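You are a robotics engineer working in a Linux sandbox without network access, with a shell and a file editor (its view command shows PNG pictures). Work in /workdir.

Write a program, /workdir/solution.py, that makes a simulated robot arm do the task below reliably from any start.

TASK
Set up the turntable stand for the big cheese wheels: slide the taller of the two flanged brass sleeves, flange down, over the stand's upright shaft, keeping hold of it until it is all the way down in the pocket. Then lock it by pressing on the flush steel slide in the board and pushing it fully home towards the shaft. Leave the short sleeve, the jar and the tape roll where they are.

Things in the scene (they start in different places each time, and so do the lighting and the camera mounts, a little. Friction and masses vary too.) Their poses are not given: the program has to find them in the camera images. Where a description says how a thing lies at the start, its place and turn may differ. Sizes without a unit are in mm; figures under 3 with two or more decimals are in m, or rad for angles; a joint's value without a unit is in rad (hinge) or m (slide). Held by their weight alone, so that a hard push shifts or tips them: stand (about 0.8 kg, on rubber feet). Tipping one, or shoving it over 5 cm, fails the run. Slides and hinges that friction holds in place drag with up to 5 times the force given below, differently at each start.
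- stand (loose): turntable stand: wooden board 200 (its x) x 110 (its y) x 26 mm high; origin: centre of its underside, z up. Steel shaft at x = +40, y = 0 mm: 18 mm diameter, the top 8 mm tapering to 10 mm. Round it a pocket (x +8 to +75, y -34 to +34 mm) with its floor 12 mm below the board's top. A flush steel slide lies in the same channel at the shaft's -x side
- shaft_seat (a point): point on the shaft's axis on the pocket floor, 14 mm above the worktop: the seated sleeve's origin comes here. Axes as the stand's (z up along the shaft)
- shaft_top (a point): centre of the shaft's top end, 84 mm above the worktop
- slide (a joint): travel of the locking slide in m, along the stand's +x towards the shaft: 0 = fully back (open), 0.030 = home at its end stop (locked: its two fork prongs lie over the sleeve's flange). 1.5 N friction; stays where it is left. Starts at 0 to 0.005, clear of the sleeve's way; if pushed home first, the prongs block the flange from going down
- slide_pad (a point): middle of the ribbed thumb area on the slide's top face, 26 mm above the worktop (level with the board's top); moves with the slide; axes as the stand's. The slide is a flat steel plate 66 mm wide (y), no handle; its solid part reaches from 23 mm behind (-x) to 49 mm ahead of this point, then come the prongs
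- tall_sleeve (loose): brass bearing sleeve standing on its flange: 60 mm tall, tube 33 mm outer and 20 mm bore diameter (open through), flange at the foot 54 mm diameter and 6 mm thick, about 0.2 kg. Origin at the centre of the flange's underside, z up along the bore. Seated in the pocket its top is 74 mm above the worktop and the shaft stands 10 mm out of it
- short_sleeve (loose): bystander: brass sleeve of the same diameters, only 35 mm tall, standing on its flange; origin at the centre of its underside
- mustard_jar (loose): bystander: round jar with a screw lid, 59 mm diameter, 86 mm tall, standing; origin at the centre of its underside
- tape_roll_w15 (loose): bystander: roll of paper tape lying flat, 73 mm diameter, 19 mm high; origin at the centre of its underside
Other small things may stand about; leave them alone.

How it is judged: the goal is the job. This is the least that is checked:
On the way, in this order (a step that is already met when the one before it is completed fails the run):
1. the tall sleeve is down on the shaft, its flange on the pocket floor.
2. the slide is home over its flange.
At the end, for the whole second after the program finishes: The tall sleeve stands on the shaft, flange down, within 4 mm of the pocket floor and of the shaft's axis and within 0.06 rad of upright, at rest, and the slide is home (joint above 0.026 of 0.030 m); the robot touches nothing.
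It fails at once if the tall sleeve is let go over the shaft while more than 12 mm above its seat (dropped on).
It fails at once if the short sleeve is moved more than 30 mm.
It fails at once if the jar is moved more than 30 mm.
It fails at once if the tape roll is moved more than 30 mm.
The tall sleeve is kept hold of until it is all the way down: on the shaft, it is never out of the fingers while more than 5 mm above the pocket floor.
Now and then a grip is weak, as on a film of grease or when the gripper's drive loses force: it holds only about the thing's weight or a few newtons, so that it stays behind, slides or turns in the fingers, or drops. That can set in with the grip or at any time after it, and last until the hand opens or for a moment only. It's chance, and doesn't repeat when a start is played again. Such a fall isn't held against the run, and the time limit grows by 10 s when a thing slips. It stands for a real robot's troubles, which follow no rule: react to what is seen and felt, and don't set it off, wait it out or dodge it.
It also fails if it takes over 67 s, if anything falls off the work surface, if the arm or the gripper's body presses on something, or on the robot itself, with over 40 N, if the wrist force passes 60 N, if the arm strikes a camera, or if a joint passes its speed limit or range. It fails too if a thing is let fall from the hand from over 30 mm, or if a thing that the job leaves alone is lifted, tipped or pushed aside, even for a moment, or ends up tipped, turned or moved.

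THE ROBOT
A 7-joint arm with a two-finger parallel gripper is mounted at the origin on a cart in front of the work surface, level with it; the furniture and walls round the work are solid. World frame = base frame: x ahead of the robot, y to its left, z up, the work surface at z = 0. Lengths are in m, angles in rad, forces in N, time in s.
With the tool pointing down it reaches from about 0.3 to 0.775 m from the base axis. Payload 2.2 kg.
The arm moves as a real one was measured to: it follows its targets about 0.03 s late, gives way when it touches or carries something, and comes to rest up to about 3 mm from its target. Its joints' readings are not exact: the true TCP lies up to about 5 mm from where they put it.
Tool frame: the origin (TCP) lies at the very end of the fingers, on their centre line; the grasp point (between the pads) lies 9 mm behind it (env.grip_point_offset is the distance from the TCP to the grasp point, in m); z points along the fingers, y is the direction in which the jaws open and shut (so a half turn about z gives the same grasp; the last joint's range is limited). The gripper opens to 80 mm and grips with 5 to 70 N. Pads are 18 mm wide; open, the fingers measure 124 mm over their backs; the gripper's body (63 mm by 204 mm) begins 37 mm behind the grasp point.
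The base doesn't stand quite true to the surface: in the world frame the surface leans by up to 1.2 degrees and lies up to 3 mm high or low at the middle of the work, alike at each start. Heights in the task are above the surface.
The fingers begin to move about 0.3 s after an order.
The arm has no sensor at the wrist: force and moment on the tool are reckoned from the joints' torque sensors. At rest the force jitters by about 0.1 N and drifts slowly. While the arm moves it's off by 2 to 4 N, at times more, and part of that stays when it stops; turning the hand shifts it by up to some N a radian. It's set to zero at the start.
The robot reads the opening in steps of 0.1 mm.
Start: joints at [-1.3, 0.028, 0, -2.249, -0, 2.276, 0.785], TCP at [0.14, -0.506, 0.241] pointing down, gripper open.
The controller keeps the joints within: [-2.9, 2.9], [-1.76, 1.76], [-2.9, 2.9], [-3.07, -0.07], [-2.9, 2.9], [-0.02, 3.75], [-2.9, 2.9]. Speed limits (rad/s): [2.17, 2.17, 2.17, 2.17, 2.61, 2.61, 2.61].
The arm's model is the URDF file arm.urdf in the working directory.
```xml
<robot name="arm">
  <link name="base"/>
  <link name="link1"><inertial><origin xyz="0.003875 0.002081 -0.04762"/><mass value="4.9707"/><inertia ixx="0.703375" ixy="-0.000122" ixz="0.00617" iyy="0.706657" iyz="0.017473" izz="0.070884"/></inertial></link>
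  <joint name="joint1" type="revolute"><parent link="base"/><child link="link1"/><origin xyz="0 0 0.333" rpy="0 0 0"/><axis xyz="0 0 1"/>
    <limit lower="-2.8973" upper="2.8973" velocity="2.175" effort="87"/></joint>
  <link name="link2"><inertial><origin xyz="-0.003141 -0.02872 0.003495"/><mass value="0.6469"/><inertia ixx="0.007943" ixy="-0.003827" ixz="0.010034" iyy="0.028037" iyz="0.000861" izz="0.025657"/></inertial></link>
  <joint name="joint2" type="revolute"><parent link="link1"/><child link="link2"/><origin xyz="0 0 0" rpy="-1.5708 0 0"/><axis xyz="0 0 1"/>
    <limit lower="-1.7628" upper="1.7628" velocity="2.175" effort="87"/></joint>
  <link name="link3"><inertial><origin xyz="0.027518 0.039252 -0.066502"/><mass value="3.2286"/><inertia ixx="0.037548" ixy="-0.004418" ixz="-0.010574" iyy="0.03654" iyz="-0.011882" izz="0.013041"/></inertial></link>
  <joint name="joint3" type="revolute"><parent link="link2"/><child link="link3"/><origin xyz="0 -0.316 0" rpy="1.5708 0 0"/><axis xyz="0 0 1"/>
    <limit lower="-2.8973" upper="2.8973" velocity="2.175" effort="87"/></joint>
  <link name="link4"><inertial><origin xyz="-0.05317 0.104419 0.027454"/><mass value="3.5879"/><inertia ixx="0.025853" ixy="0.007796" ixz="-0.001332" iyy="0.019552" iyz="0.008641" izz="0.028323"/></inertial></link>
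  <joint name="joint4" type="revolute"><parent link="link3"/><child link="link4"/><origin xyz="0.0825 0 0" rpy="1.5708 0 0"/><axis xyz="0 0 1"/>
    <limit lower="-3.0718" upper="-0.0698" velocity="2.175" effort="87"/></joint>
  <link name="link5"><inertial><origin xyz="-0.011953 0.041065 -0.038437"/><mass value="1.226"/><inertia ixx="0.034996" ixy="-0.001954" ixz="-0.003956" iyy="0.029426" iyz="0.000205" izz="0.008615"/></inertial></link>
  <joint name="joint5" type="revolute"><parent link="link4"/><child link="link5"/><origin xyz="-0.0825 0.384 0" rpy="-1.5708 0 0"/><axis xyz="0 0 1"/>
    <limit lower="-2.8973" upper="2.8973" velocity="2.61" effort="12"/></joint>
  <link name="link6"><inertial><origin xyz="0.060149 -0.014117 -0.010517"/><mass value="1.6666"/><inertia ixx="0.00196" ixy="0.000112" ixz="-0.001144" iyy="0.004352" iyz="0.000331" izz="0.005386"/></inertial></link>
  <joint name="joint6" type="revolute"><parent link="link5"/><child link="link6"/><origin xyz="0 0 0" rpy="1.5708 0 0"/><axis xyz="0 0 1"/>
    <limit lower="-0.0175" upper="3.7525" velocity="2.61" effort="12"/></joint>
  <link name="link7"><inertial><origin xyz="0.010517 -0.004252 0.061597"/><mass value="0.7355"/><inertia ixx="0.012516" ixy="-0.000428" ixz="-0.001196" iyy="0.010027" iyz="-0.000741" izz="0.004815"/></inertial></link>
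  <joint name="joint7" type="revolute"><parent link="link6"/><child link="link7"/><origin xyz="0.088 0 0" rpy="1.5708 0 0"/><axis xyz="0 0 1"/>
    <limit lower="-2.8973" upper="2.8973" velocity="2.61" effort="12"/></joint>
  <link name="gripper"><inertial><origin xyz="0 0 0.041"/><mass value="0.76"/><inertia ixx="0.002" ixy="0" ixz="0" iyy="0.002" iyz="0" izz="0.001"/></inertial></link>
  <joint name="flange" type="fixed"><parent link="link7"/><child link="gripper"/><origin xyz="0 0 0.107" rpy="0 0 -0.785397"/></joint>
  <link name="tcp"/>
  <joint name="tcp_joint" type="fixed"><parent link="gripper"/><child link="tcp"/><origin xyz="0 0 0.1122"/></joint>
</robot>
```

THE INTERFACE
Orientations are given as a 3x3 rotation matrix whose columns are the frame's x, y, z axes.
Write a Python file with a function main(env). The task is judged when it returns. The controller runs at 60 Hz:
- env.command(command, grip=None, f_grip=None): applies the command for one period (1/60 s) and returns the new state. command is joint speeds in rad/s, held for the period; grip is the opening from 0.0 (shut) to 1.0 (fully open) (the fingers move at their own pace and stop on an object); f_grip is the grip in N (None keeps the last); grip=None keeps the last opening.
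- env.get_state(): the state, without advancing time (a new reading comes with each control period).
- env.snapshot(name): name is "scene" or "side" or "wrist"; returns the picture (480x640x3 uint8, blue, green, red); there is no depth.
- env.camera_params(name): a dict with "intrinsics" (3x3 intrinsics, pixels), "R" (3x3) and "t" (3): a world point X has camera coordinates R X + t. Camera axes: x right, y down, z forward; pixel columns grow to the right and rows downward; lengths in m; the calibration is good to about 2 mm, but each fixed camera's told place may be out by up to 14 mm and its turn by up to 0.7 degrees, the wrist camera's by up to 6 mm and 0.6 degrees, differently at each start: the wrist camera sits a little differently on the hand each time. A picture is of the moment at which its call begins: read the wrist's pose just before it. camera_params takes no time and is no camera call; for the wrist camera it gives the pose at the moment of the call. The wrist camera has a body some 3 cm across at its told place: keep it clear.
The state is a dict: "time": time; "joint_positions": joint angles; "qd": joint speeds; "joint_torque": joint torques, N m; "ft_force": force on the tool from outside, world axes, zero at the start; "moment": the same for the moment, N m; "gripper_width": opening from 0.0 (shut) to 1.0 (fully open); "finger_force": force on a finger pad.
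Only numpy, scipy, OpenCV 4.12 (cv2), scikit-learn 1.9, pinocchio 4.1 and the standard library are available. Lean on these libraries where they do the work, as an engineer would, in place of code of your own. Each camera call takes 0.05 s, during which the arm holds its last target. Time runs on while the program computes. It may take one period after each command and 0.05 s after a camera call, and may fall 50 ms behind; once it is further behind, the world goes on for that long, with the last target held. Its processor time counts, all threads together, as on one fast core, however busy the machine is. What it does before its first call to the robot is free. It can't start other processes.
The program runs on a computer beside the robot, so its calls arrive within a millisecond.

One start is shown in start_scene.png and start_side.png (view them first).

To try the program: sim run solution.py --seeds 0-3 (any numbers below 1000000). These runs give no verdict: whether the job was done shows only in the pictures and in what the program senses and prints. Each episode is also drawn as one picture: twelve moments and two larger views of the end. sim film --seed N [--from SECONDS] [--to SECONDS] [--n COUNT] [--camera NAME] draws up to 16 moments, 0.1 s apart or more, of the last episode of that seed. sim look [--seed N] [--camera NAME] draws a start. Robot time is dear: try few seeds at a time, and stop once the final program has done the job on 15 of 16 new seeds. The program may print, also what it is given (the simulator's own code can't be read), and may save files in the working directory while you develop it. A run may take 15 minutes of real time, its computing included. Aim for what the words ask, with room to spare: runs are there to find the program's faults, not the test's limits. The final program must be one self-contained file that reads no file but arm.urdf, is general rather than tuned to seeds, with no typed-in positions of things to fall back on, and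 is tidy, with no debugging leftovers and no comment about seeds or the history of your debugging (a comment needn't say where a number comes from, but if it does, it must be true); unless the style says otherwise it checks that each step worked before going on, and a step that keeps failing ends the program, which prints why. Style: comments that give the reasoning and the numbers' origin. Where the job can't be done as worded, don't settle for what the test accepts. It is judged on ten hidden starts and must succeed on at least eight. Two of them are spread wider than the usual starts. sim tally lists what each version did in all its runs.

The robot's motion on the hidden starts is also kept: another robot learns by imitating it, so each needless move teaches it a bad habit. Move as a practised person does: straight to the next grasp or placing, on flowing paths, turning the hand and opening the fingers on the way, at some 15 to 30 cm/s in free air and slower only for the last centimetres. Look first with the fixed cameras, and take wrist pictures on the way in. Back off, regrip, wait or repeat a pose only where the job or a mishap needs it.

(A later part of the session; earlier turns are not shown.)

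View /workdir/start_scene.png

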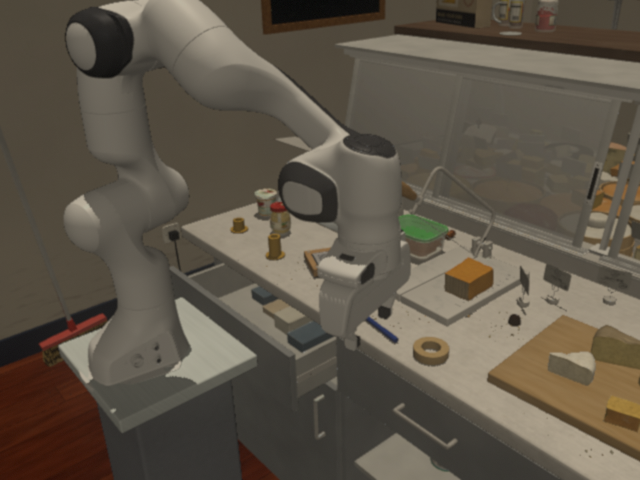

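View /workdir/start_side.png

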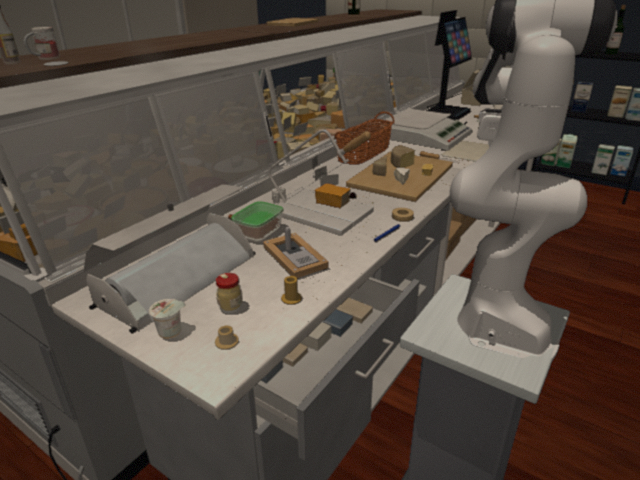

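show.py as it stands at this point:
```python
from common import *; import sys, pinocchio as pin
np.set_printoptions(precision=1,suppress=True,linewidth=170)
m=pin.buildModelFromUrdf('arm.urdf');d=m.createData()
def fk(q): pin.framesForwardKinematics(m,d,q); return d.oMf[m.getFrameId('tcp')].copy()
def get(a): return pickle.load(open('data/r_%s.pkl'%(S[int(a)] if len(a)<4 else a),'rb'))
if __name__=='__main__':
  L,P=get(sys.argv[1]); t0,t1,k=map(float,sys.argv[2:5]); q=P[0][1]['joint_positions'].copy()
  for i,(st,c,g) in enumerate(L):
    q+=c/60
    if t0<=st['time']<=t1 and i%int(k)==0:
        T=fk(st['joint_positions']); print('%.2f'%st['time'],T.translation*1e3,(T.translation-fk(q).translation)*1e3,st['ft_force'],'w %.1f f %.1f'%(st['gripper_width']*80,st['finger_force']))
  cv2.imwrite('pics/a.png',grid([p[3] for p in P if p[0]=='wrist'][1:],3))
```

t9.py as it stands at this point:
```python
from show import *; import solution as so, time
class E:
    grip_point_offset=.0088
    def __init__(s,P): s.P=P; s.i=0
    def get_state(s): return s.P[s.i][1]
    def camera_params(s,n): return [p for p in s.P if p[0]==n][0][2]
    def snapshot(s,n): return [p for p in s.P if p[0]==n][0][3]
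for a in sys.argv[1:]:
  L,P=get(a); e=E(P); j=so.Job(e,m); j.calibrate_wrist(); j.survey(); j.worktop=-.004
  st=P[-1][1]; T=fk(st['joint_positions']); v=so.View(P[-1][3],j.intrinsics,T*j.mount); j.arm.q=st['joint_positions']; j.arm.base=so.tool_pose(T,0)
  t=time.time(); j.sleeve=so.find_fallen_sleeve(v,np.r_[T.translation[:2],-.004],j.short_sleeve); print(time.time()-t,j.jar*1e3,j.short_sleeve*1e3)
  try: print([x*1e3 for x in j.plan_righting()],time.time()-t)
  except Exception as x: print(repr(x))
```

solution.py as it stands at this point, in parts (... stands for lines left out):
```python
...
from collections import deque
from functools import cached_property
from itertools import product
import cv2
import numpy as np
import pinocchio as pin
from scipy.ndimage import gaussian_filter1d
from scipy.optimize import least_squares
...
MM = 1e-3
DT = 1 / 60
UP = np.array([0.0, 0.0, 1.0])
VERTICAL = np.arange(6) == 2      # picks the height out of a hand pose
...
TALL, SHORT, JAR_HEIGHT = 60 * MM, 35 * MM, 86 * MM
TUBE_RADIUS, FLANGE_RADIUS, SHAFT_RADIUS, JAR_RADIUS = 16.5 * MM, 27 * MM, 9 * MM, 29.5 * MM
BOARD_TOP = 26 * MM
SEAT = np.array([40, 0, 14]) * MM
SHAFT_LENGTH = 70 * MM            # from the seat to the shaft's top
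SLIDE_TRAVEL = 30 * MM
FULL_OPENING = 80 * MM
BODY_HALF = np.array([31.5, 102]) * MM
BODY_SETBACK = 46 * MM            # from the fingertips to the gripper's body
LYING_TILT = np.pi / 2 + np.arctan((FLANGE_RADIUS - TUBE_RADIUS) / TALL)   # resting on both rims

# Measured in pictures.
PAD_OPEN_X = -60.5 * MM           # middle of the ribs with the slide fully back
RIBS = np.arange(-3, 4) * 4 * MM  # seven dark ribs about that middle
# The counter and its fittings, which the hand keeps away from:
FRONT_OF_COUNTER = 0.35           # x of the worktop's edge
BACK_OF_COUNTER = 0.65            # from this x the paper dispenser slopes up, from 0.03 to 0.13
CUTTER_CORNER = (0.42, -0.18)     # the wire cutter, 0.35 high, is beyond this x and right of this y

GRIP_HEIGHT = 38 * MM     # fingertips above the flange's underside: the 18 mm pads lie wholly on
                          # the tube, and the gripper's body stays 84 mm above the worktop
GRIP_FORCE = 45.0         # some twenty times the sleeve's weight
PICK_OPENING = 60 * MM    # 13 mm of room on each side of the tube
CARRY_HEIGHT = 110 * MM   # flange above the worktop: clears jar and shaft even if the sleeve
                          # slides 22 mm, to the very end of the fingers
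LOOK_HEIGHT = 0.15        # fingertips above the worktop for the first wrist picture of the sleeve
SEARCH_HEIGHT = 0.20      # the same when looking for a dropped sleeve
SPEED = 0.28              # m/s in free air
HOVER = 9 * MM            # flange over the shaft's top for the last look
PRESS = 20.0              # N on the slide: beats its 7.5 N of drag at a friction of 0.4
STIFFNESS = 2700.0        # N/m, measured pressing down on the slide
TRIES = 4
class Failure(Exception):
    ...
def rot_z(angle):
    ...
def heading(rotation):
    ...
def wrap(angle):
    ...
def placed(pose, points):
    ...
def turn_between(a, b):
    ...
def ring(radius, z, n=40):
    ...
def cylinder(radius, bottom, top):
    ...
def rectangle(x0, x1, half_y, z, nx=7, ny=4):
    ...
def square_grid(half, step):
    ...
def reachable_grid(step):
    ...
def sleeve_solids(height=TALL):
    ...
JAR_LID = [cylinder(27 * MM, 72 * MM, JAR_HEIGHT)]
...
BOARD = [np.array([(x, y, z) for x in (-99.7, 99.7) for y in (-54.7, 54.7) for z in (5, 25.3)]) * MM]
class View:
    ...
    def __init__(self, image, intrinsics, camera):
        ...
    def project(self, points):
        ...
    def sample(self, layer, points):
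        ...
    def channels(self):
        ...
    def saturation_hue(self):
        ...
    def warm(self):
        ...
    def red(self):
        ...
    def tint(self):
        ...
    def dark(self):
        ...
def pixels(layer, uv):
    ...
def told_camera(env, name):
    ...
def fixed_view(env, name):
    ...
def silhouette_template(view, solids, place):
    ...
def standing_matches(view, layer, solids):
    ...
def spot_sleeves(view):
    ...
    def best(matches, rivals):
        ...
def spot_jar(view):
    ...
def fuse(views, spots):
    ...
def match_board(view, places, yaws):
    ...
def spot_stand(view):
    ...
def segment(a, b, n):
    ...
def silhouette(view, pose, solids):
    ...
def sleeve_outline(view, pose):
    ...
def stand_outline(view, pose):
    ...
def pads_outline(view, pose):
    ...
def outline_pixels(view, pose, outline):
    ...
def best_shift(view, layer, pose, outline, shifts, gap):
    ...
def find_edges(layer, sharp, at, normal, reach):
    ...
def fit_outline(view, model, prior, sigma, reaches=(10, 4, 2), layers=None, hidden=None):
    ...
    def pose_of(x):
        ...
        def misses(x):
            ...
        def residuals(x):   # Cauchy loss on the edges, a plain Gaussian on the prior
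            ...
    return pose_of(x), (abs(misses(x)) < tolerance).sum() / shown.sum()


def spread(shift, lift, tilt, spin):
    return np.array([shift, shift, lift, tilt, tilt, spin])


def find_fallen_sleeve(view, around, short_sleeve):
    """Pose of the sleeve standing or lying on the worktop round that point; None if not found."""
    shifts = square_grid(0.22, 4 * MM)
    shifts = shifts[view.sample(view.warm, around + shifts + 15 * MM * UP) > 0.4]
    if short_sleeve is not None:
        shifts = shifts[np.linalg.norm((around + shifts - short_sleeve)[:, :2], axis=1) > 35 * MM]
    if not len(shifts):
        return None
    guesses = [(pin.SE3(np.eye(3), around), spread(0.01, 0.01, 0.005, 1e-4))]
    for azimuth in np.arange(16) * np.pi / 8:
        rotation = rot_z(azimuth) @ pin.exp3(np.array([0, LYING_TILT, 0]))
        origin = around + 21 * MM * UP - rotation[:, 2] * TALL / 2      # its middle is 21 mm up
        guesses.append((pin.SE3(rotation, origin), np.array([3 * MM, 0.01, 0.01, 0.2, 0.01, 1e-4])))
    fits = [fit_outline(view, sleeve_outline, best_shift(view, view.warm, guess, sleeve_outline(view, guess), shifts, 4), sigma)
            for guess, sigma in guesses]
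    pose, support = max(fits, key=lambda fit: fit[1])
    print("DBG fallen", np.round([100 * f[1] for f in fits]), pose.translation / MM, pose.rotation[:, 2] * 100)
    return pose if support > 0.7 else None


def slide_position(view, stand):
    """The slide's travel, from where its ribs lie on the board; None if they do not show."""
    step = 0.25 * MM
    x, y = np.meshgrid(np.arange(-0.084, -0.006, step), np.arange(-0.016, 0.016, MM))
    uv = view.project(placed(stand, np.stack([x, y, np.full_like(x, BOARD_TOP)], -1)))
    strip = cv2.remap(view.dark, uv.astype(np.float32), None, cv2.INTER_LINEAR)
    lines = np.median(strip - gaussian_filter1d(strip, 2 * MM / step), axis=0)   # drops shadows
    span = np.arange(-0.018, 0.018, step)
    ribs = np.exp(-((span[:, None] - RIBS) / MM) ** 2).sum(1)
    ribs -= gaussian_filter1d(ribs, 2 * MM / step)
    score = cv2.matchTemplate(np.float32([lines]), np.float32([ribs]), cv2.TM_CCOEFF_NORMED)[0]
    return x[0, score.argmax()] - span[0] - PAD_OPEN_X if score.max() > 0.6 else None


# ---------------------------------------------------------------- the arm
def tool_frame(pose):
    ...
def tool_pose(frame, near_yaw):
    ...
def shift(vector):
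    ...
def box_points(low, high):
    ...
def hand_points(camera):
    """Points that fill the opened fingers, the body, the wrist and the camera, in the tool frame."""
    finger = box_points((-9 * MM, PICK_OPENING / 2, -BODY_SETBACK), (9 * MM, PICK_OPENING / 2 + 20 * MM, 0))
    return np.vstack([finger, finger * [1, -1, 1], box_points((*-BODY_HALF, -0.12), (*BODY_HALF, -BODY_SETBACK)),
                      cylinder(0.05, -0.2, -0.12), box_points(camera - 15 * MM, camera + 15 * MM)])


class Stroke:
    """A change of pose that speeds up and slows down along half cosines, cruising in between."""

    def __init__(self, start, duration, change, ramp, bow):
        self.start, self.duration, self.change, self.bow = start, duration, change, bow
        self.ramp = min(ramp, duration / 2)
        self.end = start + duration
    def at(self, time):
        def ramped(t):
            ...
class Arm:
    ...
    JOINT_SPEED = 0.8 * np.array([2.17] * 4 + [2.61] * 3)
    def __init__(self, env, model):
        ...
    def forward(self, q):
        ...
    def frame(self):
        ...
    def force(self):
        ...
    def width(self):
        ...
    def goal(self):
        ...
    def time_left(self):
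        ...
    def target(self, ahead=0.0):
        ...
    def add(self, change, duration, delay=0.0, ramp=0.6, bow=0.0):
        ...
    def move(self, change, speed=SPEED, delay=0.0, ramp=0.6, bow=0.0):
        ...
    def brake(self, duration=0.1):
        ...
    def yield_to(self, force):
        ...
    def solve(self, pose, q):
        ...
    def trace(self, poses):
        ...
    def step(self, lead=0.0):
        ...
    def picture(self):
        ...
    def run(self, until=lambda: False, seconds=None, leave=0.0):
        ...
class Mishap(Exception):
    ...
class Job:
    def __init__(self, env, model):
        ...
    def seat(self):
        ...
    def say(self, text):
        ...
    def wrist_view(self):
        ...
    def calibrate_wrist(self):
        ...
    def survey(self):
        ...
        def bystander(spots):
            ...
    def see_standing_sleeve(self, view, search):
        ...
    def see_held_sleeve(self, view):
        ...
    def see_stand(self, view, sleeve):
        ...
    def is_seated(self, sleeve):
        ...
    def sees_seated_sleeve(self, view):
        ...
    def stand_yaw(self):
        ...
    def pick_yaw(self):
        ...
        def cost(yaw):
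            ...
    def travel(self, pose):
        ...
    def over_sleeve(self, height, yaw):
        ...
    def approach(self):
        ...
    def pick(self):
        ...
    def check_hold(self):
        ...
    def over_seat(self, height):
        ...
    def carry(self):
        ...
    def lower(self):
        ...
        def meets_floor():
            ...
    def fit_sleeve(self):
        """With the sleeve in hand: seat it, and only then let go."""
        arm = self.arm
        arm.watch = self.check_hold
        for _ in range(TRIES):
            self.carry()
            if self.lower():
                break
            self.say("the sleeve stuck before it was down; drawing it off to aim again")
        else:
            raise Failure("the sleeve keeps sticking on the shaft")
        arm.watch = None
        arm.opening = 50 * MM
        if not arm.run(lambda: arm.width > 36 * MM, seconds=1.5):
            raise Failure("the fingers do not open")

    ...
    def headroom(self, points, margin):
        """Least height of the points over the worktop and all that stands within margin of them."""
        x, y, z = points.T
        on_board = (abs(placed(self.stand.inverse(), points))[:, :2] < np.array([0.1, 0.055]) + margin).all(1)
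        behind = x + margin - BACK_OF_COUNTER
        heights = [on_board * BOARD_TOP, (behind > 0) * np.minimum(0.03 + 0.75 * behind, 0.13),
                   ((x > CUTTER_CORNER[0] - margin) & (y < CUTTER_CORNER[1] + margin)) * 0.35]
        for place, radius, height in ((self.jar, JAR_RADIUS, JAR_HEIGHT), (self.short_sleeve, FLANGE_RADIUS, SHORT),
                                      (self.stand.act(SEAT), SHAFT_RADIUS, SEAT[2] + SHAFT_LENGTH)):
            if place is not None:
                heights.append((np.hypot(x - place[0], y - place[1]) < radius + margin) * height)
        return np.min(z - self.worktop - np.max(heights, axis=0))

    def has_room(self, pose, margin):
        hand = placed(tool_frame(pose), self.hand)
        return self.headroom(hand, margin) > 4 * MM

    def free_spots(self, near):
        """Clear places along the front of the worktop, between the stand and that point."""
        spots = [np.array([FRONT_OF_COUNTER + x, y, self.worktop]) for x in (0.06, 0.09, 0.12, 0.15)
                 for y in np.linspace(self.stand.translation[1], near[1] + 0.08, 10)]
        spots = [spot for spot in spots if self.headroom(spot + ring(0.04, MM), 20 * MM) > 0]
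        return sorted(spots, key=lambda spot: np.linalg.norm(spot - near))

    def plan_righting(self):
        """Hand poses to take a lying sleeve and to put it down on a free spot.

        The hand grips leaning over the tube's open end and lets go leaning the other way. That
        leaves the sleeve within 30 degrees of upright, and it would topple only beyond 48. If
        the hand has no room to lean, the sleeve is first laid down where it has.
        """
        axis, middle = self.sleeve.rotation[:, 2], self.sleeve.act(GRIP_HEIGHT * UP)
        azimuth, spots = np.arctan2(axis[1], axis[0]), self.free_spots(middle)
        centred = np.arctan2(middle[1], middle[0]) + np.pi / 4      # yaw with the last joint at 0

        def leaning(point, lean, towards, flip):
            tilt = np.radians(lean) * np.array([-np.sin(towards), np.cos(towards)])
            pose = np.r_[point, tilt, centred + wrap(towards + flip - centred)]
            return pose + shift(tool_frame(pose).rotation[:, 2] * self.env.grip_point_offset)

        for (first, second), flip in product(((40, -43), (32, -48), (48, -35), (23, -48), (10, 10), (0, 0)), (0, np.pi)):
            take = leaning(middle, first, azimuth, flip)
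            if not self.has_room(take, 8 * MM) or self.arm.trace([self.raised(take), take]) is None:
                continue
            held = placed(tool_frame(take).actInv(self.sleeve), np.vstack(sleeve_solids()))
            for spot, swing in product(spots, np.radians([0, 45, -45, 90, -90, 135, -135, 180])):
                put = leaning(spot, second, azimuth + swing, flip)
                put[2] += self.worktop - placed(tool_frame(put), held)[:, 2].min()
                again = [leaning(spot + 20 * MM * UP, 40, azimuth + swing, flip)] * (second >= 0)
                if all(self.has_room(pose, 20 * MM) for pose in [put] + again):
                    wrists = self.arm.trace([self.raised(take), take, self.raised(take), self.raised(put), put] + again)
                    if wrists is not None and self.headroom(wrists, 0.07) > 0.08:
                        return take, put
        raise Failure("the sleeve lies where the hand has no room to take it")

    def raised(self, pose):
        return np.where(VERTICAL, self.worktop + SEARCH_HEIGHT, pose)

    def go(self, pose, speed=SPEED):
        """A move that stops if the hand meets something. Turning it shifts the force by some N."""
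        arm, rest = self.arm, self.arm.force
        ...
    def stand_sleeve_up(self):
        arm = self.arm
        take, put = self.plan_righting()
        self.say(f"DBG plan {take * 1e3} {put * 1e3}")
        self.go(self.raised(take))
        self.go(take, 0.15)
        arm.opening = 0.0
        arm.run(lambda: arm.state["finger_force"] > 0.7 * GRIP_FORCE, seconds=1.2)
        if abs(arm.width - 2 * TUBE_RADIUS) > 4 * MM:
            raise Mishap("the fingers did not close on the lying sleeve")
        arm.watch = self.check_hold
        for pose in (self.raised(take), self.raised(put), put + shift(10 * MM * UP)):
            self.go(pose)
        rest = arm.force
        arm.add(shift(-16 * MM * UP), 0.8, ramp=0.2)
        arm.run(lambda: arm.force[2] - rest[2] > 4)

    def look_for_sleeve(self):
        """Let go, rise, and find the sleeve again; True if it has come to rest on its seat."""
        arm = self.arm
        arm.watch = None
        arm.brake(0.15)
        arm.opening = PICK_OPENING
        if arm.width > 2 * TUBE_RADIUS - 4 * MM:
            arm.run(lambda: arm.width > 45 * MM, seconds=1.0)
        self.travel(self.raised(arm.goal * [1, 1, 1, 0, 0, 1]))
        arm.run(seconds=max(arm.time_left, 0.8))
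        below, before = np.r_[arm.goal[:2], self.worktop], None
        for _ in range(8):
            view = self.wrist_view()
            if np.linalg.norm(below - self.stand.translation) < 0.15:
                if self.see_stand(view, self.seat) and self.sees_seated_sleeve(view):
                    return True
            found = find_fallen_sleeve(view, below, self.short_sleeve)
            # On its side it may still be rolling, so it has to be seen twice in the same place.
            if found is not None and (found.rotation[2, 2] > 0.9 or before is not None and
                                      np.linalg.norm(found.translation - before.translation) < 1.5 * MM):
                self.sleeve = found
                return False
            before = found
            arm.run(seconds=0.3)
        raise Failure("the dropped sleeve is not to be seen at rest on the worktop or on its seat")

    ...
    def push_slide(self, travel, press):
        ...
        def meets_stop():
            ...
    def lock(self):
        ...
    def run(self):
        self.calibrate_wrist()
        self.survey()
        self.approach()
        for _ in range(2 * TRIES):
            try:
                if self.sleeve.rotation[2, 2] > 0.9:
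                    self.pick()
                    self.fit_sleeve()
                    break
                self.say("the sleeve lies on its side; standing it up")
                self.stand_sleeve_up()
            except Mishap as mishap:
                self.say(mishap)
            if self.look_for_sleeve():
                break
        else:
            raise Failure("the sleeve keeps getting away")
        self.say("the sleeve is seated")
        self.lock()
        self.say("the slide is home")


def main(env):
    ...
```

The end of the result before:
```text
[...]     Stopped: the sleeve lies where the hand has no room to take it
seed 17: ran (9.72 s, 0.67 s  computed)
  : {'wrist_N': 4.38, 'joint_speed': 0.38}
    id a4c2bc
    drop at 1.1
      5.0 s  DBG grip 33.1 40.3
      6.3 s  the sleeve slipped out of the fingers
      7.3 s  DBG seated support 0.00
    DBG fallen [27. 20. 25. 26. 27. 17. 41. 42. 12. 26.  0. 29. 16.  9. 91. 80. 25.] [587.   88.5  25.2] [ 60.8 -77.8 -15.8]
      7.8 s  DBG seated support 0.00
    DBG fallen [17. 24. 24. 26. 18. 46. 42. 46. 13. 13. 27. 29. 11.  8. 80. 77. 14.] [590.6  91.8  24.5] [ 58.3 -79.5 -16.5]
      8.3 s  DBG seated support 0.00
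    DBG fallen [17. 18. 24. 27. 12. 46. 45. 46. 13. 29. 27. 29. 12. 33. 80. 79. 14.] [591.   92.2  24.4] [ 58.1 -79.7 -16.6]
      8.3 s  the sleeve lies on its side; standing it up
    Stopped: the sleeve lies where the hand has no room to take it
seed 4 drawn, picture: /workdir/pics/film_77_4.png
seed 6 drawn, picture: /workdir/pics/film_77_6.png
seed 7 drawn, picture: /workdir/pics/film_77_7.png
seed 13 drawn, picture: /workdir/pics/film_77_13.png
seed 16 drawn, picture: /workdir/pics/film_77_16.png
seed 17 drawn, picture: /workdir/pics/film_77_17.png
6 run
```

```bash
cd /workdir; python -c "
from show import *
cv2.imwrite('pics/a.png',grid([get(a)[1][-1][3] for a in '4 6 7 13 16 17'.split()],3))"
cat >> t9.py <<'E'
  if j.sleeve is None: continue
  ax=j.sleeve.rotation[:,2]; az=np.arctan2(ax[1],ax[0]); mid=j.sleeve.act(.038*so.UP)
  for lean in (23,0,-20):
    pose=np.r_[mid,np.radians(lean)*np.array([-np.sin(az),np.cos(az)]),az]; pose+=so.shift(so.tool_frame(pose).rotation[:,2]*.0088)
    H=so.placed(so.tool_frame(pose),j.hand); r=np.array([j.headroom(p[None],.008) for p in H]); print(lean,r.min()*1e3,H[r.argmin()]*1e3,j.hand[r.argmin()]*1e3)
E
python t9.py 4 6 16 17 | grep -v DBG
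```

View /workdir/pics/a.png

```text
0.6346380710601807 [568.7 352.3   0. ] [478.7 240.3   0. ]
Failure('the sleeve lies where the hand has no room to take it')
23 -28.4786175476813 [696.9 204.7  38.7] [  31.5 -102.   -46. ]
0 -6.465266700908037 [687.9 212.7  53.9] [  31.5 -102.   -46. ]
-20 9.392444791874157 [572.6 138.5   5.4] [-9. 30.  0.]
0.6332182884216309 [602. 340.   0.] [498. 392.   0.]
Failure('the sleeve lies where the hand has no room to take it')
23 -33.29085394862981 [660.2 230.2   6.4] [ 9. 50.  0.]
0 -35.029773314953275 [666.3 217.8   9.2] [-9. 50.  0.]
-20 -48.05793515953509 [727.6 210.6  42.2] [-31.5 102.  -46. ]
0.7646782398223877 [574. 308.   0.] [504. 188.   0.]
Failure('the sleeve lies where the hand has no room to take it')
23 -42.61154935309429 [717.   86.9  39.7] [  31.5 -102.   -46. ]
0 -27.561037602174718 [656.   99.9   8.9] [  9. -50.   0.]
-20 -26.129830826082493 [650.7 113.3   6.4] [ -9. -50.   0.]
0.7349295616149902 [591.9 343.3   0. ] [421.9 345.3   0. ]
Failure('the sleeve lies where the hand has no room to take it')
23 -45.19335477651448 [721.1  86.8  40.2] [  31.5 -102.   -46. ]
0 -29.15741783673808 [658.8  84.    9.4] [  9. -50.   0.]
-20 -26.6387825860137 [660.2  82.1  13. ] [  9. -50.   0.]
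```

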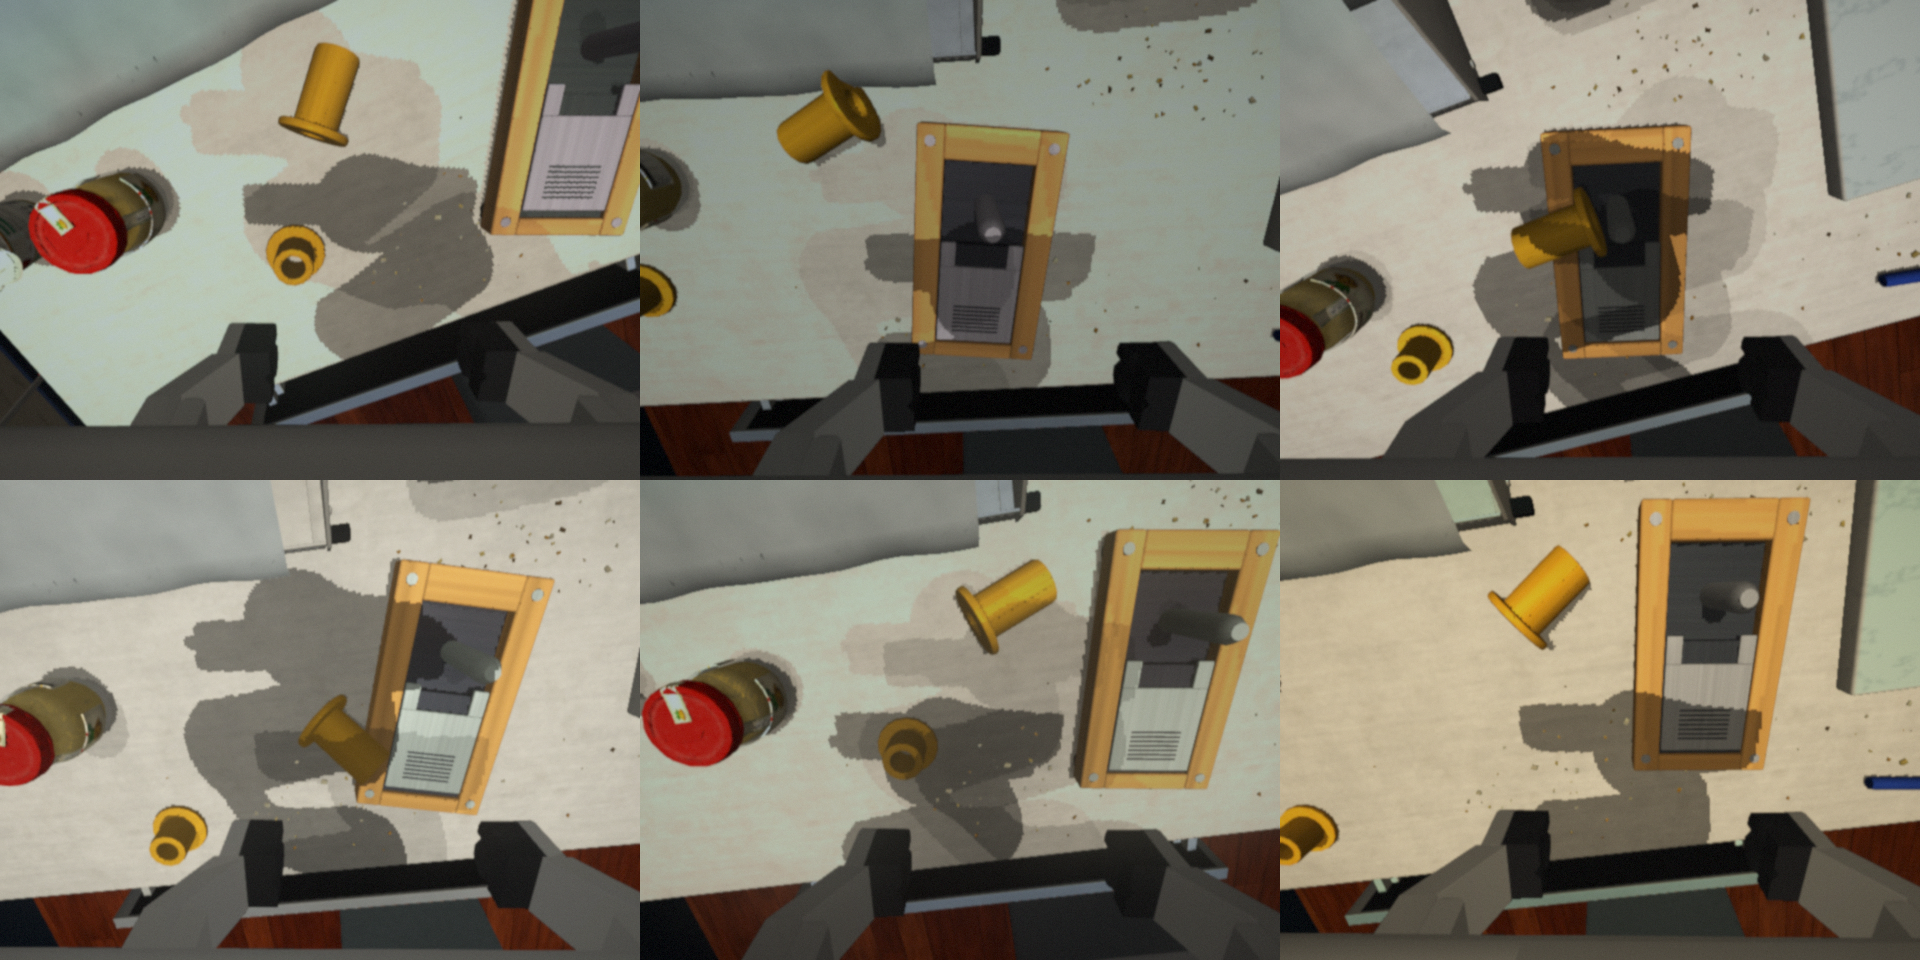

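```bash
cd /workdir; python - <<'E'
s=open('solution.py').read()
def rep(a,b):
    global s
    assert s.count(a)==1,a
    s=s.replace(a,b)
def between(a,b,new):
    global s
    i=s.index(a); j=s.index(b,i); s=s[:i]+new+s[j:]
between("def find_fallen_sleeve","def slide_position",'''def find_fallen_sleeve(view, around, short_sleeve):
    """Pose of the sleeve, standing, lying or propped up near that point; None if not found."""
    # Brass is the warmest thing in sight; wood has at most three quarters of its warmth.
    brass = np.clip(view.warm / max(np.percentile(view.warm, 99.7), 0.6) - 0.72, 0, 0.2) * 4
    shifts = square_grid(0.22, 4 * MM)
    shifts = shifts[view.sample(brass, around + shifts + 25 * MM * UP) > 0.3]
    if short_sleeve is not None:
        shifts = shifts[np.linalg.norm((around + shifts - short_sleeve)[:, :2], axis=1) > 35 * MM]
    if not len(shifts):
        return None

    def fit(azimuth, tilt, height, sigma):
        rotation = rot_z(azimuth) @ pin.exp3(np.array([0, tilt, 0]))
        guess = pin.SE3(rotation, around + height * UP - rotation[:, 2] * TALL / 2)
        guess = best_shift(view, brass, guess, sleeve_outline(view, guess), shifts, 4)
        return fit_outline(view, sleeve_outline, guess, sigma, (14, 8, 4, 2), (brass, view.tint))

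    # Likelier and better defined poses come first; the heights are those of the sleeve's middle.
    azimuths = np.arange(12) * np.pi / 6
    for guesses in ([(0, 0, TALL / 2 + z, spread(0.01, 0.01, 0.005, 1e-4)) for z in (0, BOARD_TOP)],
                    [(a, LYING_TILT, 21 * MM, np.array([3 * MM, 0.01, 0.01, 0.2, 0.01, 1e-4])) for a in azimuths],
                    [(a, tilt, 38 * MM, spread(0.01, 0.01, 0.2, 1e-4)) for a in azimuths for tilt in (0.7, 1.3)]):
        pose, support = max((fit(*guess) for guess in guesses), key=lambda result: result[1])
        print("DBG fallen", round(support, 2), pose.translation / MM, pose.rotation[:, 2] * 100)
        if support > 0.75:
            return pose
    return None


''')
between("    finger = box_points(","class Stroke",'''    inner = LOOSE_OPENING / 2
    finger = np.vstack([box_points((-9 * MM, inner, -18 * MM), (9 * MM, inner + 14 * MM, 0)),
                        box_points((-10 * MM, inner, -BODY_SETBACK), (10 * MM, inner + 22 * MM, -25 * MM))])
    return np.vstack([finger, finger * [1, -1, 1], box_points((*-BODY_HALF, -0.12), (*BODY_HALF, -BODY_SETBACK)),
                      cylinder(0.05, -0.2, -0.12), box_points(camera - 15 * MM, camera + 15 * MM)])


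''')
rep("CARRY_HEIGHT = 110","LOOSE_OPENING = 48 * MM   # 7 mm on each side: to let go, and to get at a fallen sleeve\nCARRY_HEIGHT = 110")
rep("arm.opening = 50 * MM","arm.opening = LOOSE_OPENING")
rep("BACK_OF_COUNTER = 0.65            # from this x the paper dispenser slopes up, from 0.03 to 0.13","BACK_OF_COUNTER = 0.655           # from this x the paper dispenser slopes up to a height of 0.13")
rep("""        behind = x + margin - BACK_OF_COUNTER
        heights = [on_board * BOARD_TOP, (behind > 0) * np.minimum(0.03 + 0.75 * behind, 0.13),
""","""        heights = [on_board * BOARD_TOP, np.clip(x + margin - BACK_OF_COUNTER, 0, 0.13),
""")
rep("        return self.headroom(hand, margin) > 4 * MM","        return self.headroom(hand, margin) > 3 * MM")
between("    def plan_righting","    def raised",'''    def across_tube(self, point, axis, angle, roll, flip):
        """Hand pose that grips a tube at that point, the hand at that angle to the tube's axis.

        With no roll about the axis the jaws are level; the flip puts the camera on the other side.
        """
        jaws = pin.exp3(axis * roll) @ np.cross(UP, axis) / np.linalg.norm(axis[:2])
        fingers = -pin.exp3(-jaws * angle) @ axis
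        rotation = np.c_[np.cross(jaws, fingers), jaws, fingers] @ rot_z(flip)
        centred = np.arctan2(point[1], point[0]) + np.pi / 4        # yaw with the last joint at 0
        return tool_pose(pin.SE3(rotation, point + fingers * self.env.grip_point_offset), centred)

    def plan_righting(self):
        """Hand poses to take a fallen sleeve and to put it down on a free spot.

        The hand grips leaning over the tube's open end and lets go leaning the other way, by up
        to 48 degrees. That leaves the sleeve within 30 degrees of upright, from where it rocks
        onto its flange. If the hand has no room to lean, the sleeve is first laid where it has.
        """
        axis, point = self.sleeve.rotation[:, 2], self.sleeve.act(GRIP_HEIGHT * UP)
        spots, usual = self.free_spots(point), np.radians(60)
        azimuths = np.arctan2(axis[1], axis[0]) + np.radians([0, 45, -45, 90, -90, 135, -135, 180])
        for angle, roll, flip in product(np.radians([60, 68, 50, 77, 35, 90, 102]),
                                         np.radians([0, 15, -15, 30, -30]), (0, np.pi)):
            take = self.across_tube(point, axis, angle, roll, flip)
            if (np.linalg.norm(take[3:5]) > np.radians(52) or not self.has_room(take, 5 * MM)
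                    or self.arm.trace([self.raised(take), take]) is None):
                continue
            held = placed(tool_frame(take).actInv(self.sleeve), np.vstack(sleeve_solids()))
            stands = angle < np.radians(78)
            tilt = max(angle - np.radians(48), np.radians(12)) if stands else LYING_TILT
            for spot, azimuth in product(spots, azimuths):
                put_axis = rot_z(azimuth) @ [np.sin(tilt), 0, np.cos(tilt)]
                put = self.across_tube(spot, put_axis, angle, 0, flip)
                put[2] += self.worktop - placed(tool_frame(put), held)[:, 2].min()
                again = [] if stands else [self.across_tube(spot + 20 * MM * UP, put_axis, usual, 0, flip)]
                if all(self.has_room(pose, 20 * MM) for pose in [put] + again):
                    wrists = self.arm.trace([self.raised(take), take, self.raised(take), self.raised(put), put] + again)
                    if wrists is not None and self.headroom(wrists, 0.07) > 0.08:
                        return take, put
        raise Failure("the sleeve lies where the hand has no room to take it")

''')
rep("        self.go(self.raised(take))\n","        arm.opening = LOOSE_OPENING\n        self.go(self.raised(take))\n")
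rep("        for _ in range(8):\n            view","        for _ in range(6):\n            view")
rep("""            if found is not None and (found.rotation[2, 2] > 0.9 or before is not None and
                                      np.linalg.norm(found.translation - before.translation) < 1.5 * MM):
""","""            if found is not None and (stands_upright(found) or before is not None and
                                      np.linalg.norm(found.translation - before.translation) < 2 * MM):
""")
rep("if self.sleeve.rotation[2, 2] > 0.9:","if stands_upright(self.sleeve):")
rep("def ring(",'''def stands_upright(pose):
    return pose.rotation[2, 2] > np.cos(0.1)


def ring(''')
rep("the sleeve lies on its side; standing it up","the sleeve has fallen over; standing it up")
rep("the dropped sleeve is not to be seen at rest on the worktop or on its seat","the wrist camera does not show the dropped sleeve at rest")
open('solution.py','w').write(s)
E
sed -i '/if j.sleeve is None/,$d' t9.py; python t9.py 2 4 6 7 13 16 17 | grep -v mount
```

```text
DBG fallen 0.55 [462.6 215.9  -6.6] [ -0.   0. 100.]
DBG fallen 0.99 [492.6 287.8  23.2] [ 36.7  91.3 -17.9]
0.6091735363006592 [577.  275.9   0. ] [475.  271.9   0. ]
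Failure('the sleeve lies where the hand has no room to take it')
DBG fallen 0.22 [598.6 155.4  -8.4] [  0.  -0. 100.]
DBG fallen 0.85 [568.9 182.   21. ] [ 73.8 -65.4 -16.9]
0.701962947845459 [568.7 352.3   0. ] [478.7 240.3   0. ]
Failure('the sleeve lies where the hand has no room to take it')
DBG fallen 0.3 [619.8 181.   32.1] [ -0.1   0.  100. ]
DBG fallen 0.86 [633.9 170.5  24.1] [-43.5  88.3 -17.6]
0.4917633533477783 [602. 340.   0.] [498. 392.   0.]
Failure('the sleeve lies where the hand has no room to take it')
DBG fallen 0.34 [548.8  59.6  -9.5] [  0.   0. 100.]
DBG fallen 0.54 [549.6  35.7  36.3] [-10.   98.1 -16.9]
DBG fallen 0.68 [550.6  33.3  38.4] [ 3.8 94.8 31.7]
1.6063148975372314 [558.8 276.3   0. ] [474.8 240.3   0. ]
AttributeError("'NoneType' object has no attribute 'rotation'")
DBG fallen 0.28 [527.5  78.9  21.2] [  0.  -0. 100.]
DBG fallen 0.5 [532.7 101.9  24.2] [-81.2 -55.8 -17. ]
DBG fallen 0.99 [534.  104.3  22.2] [-59.8 -65.9  45.6]
2.5061490535736084 [564.  310.2   0. ] [424.  254.2   0. ]
[array([ 513.1,   78.4,   31. , -104.6, -210.6,  959.3]), array([ 495.6,  137.4,   30.9, -620.2,  563.2,  833.5])] 2.592649459838867
DBG fallen 0.28 [609.7  98.3  33.1] [ -0.   -0.1 100. ]
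DBG fallen 0.8 [592.4 123.5  19.1] [ 36.6 -91.7 -15.7]
0.5310897827148438 [574. 308.   0.] [504. 188.   0.]
Failure('the sleeve lies where the hand has no room to take it')
DBG fallen 0.2 [598.9  72.9 -10.7] [  0.1   0.  100. ]
DBG fallen 0.79 [590.8  92.3  23.9] [ 58.4 -79.6 -15.6]
0.685335636138916 [591.9 343.3   0. ] [421.9 345.3   0. ]
[array([ 615.1,   63. ,    9.5,  104.3, -241.1, 2156. ]), array([ 500.3,   78.7,    7.7,   21.4,  -29.2, 3774.8])] 0.8428299427032471
```

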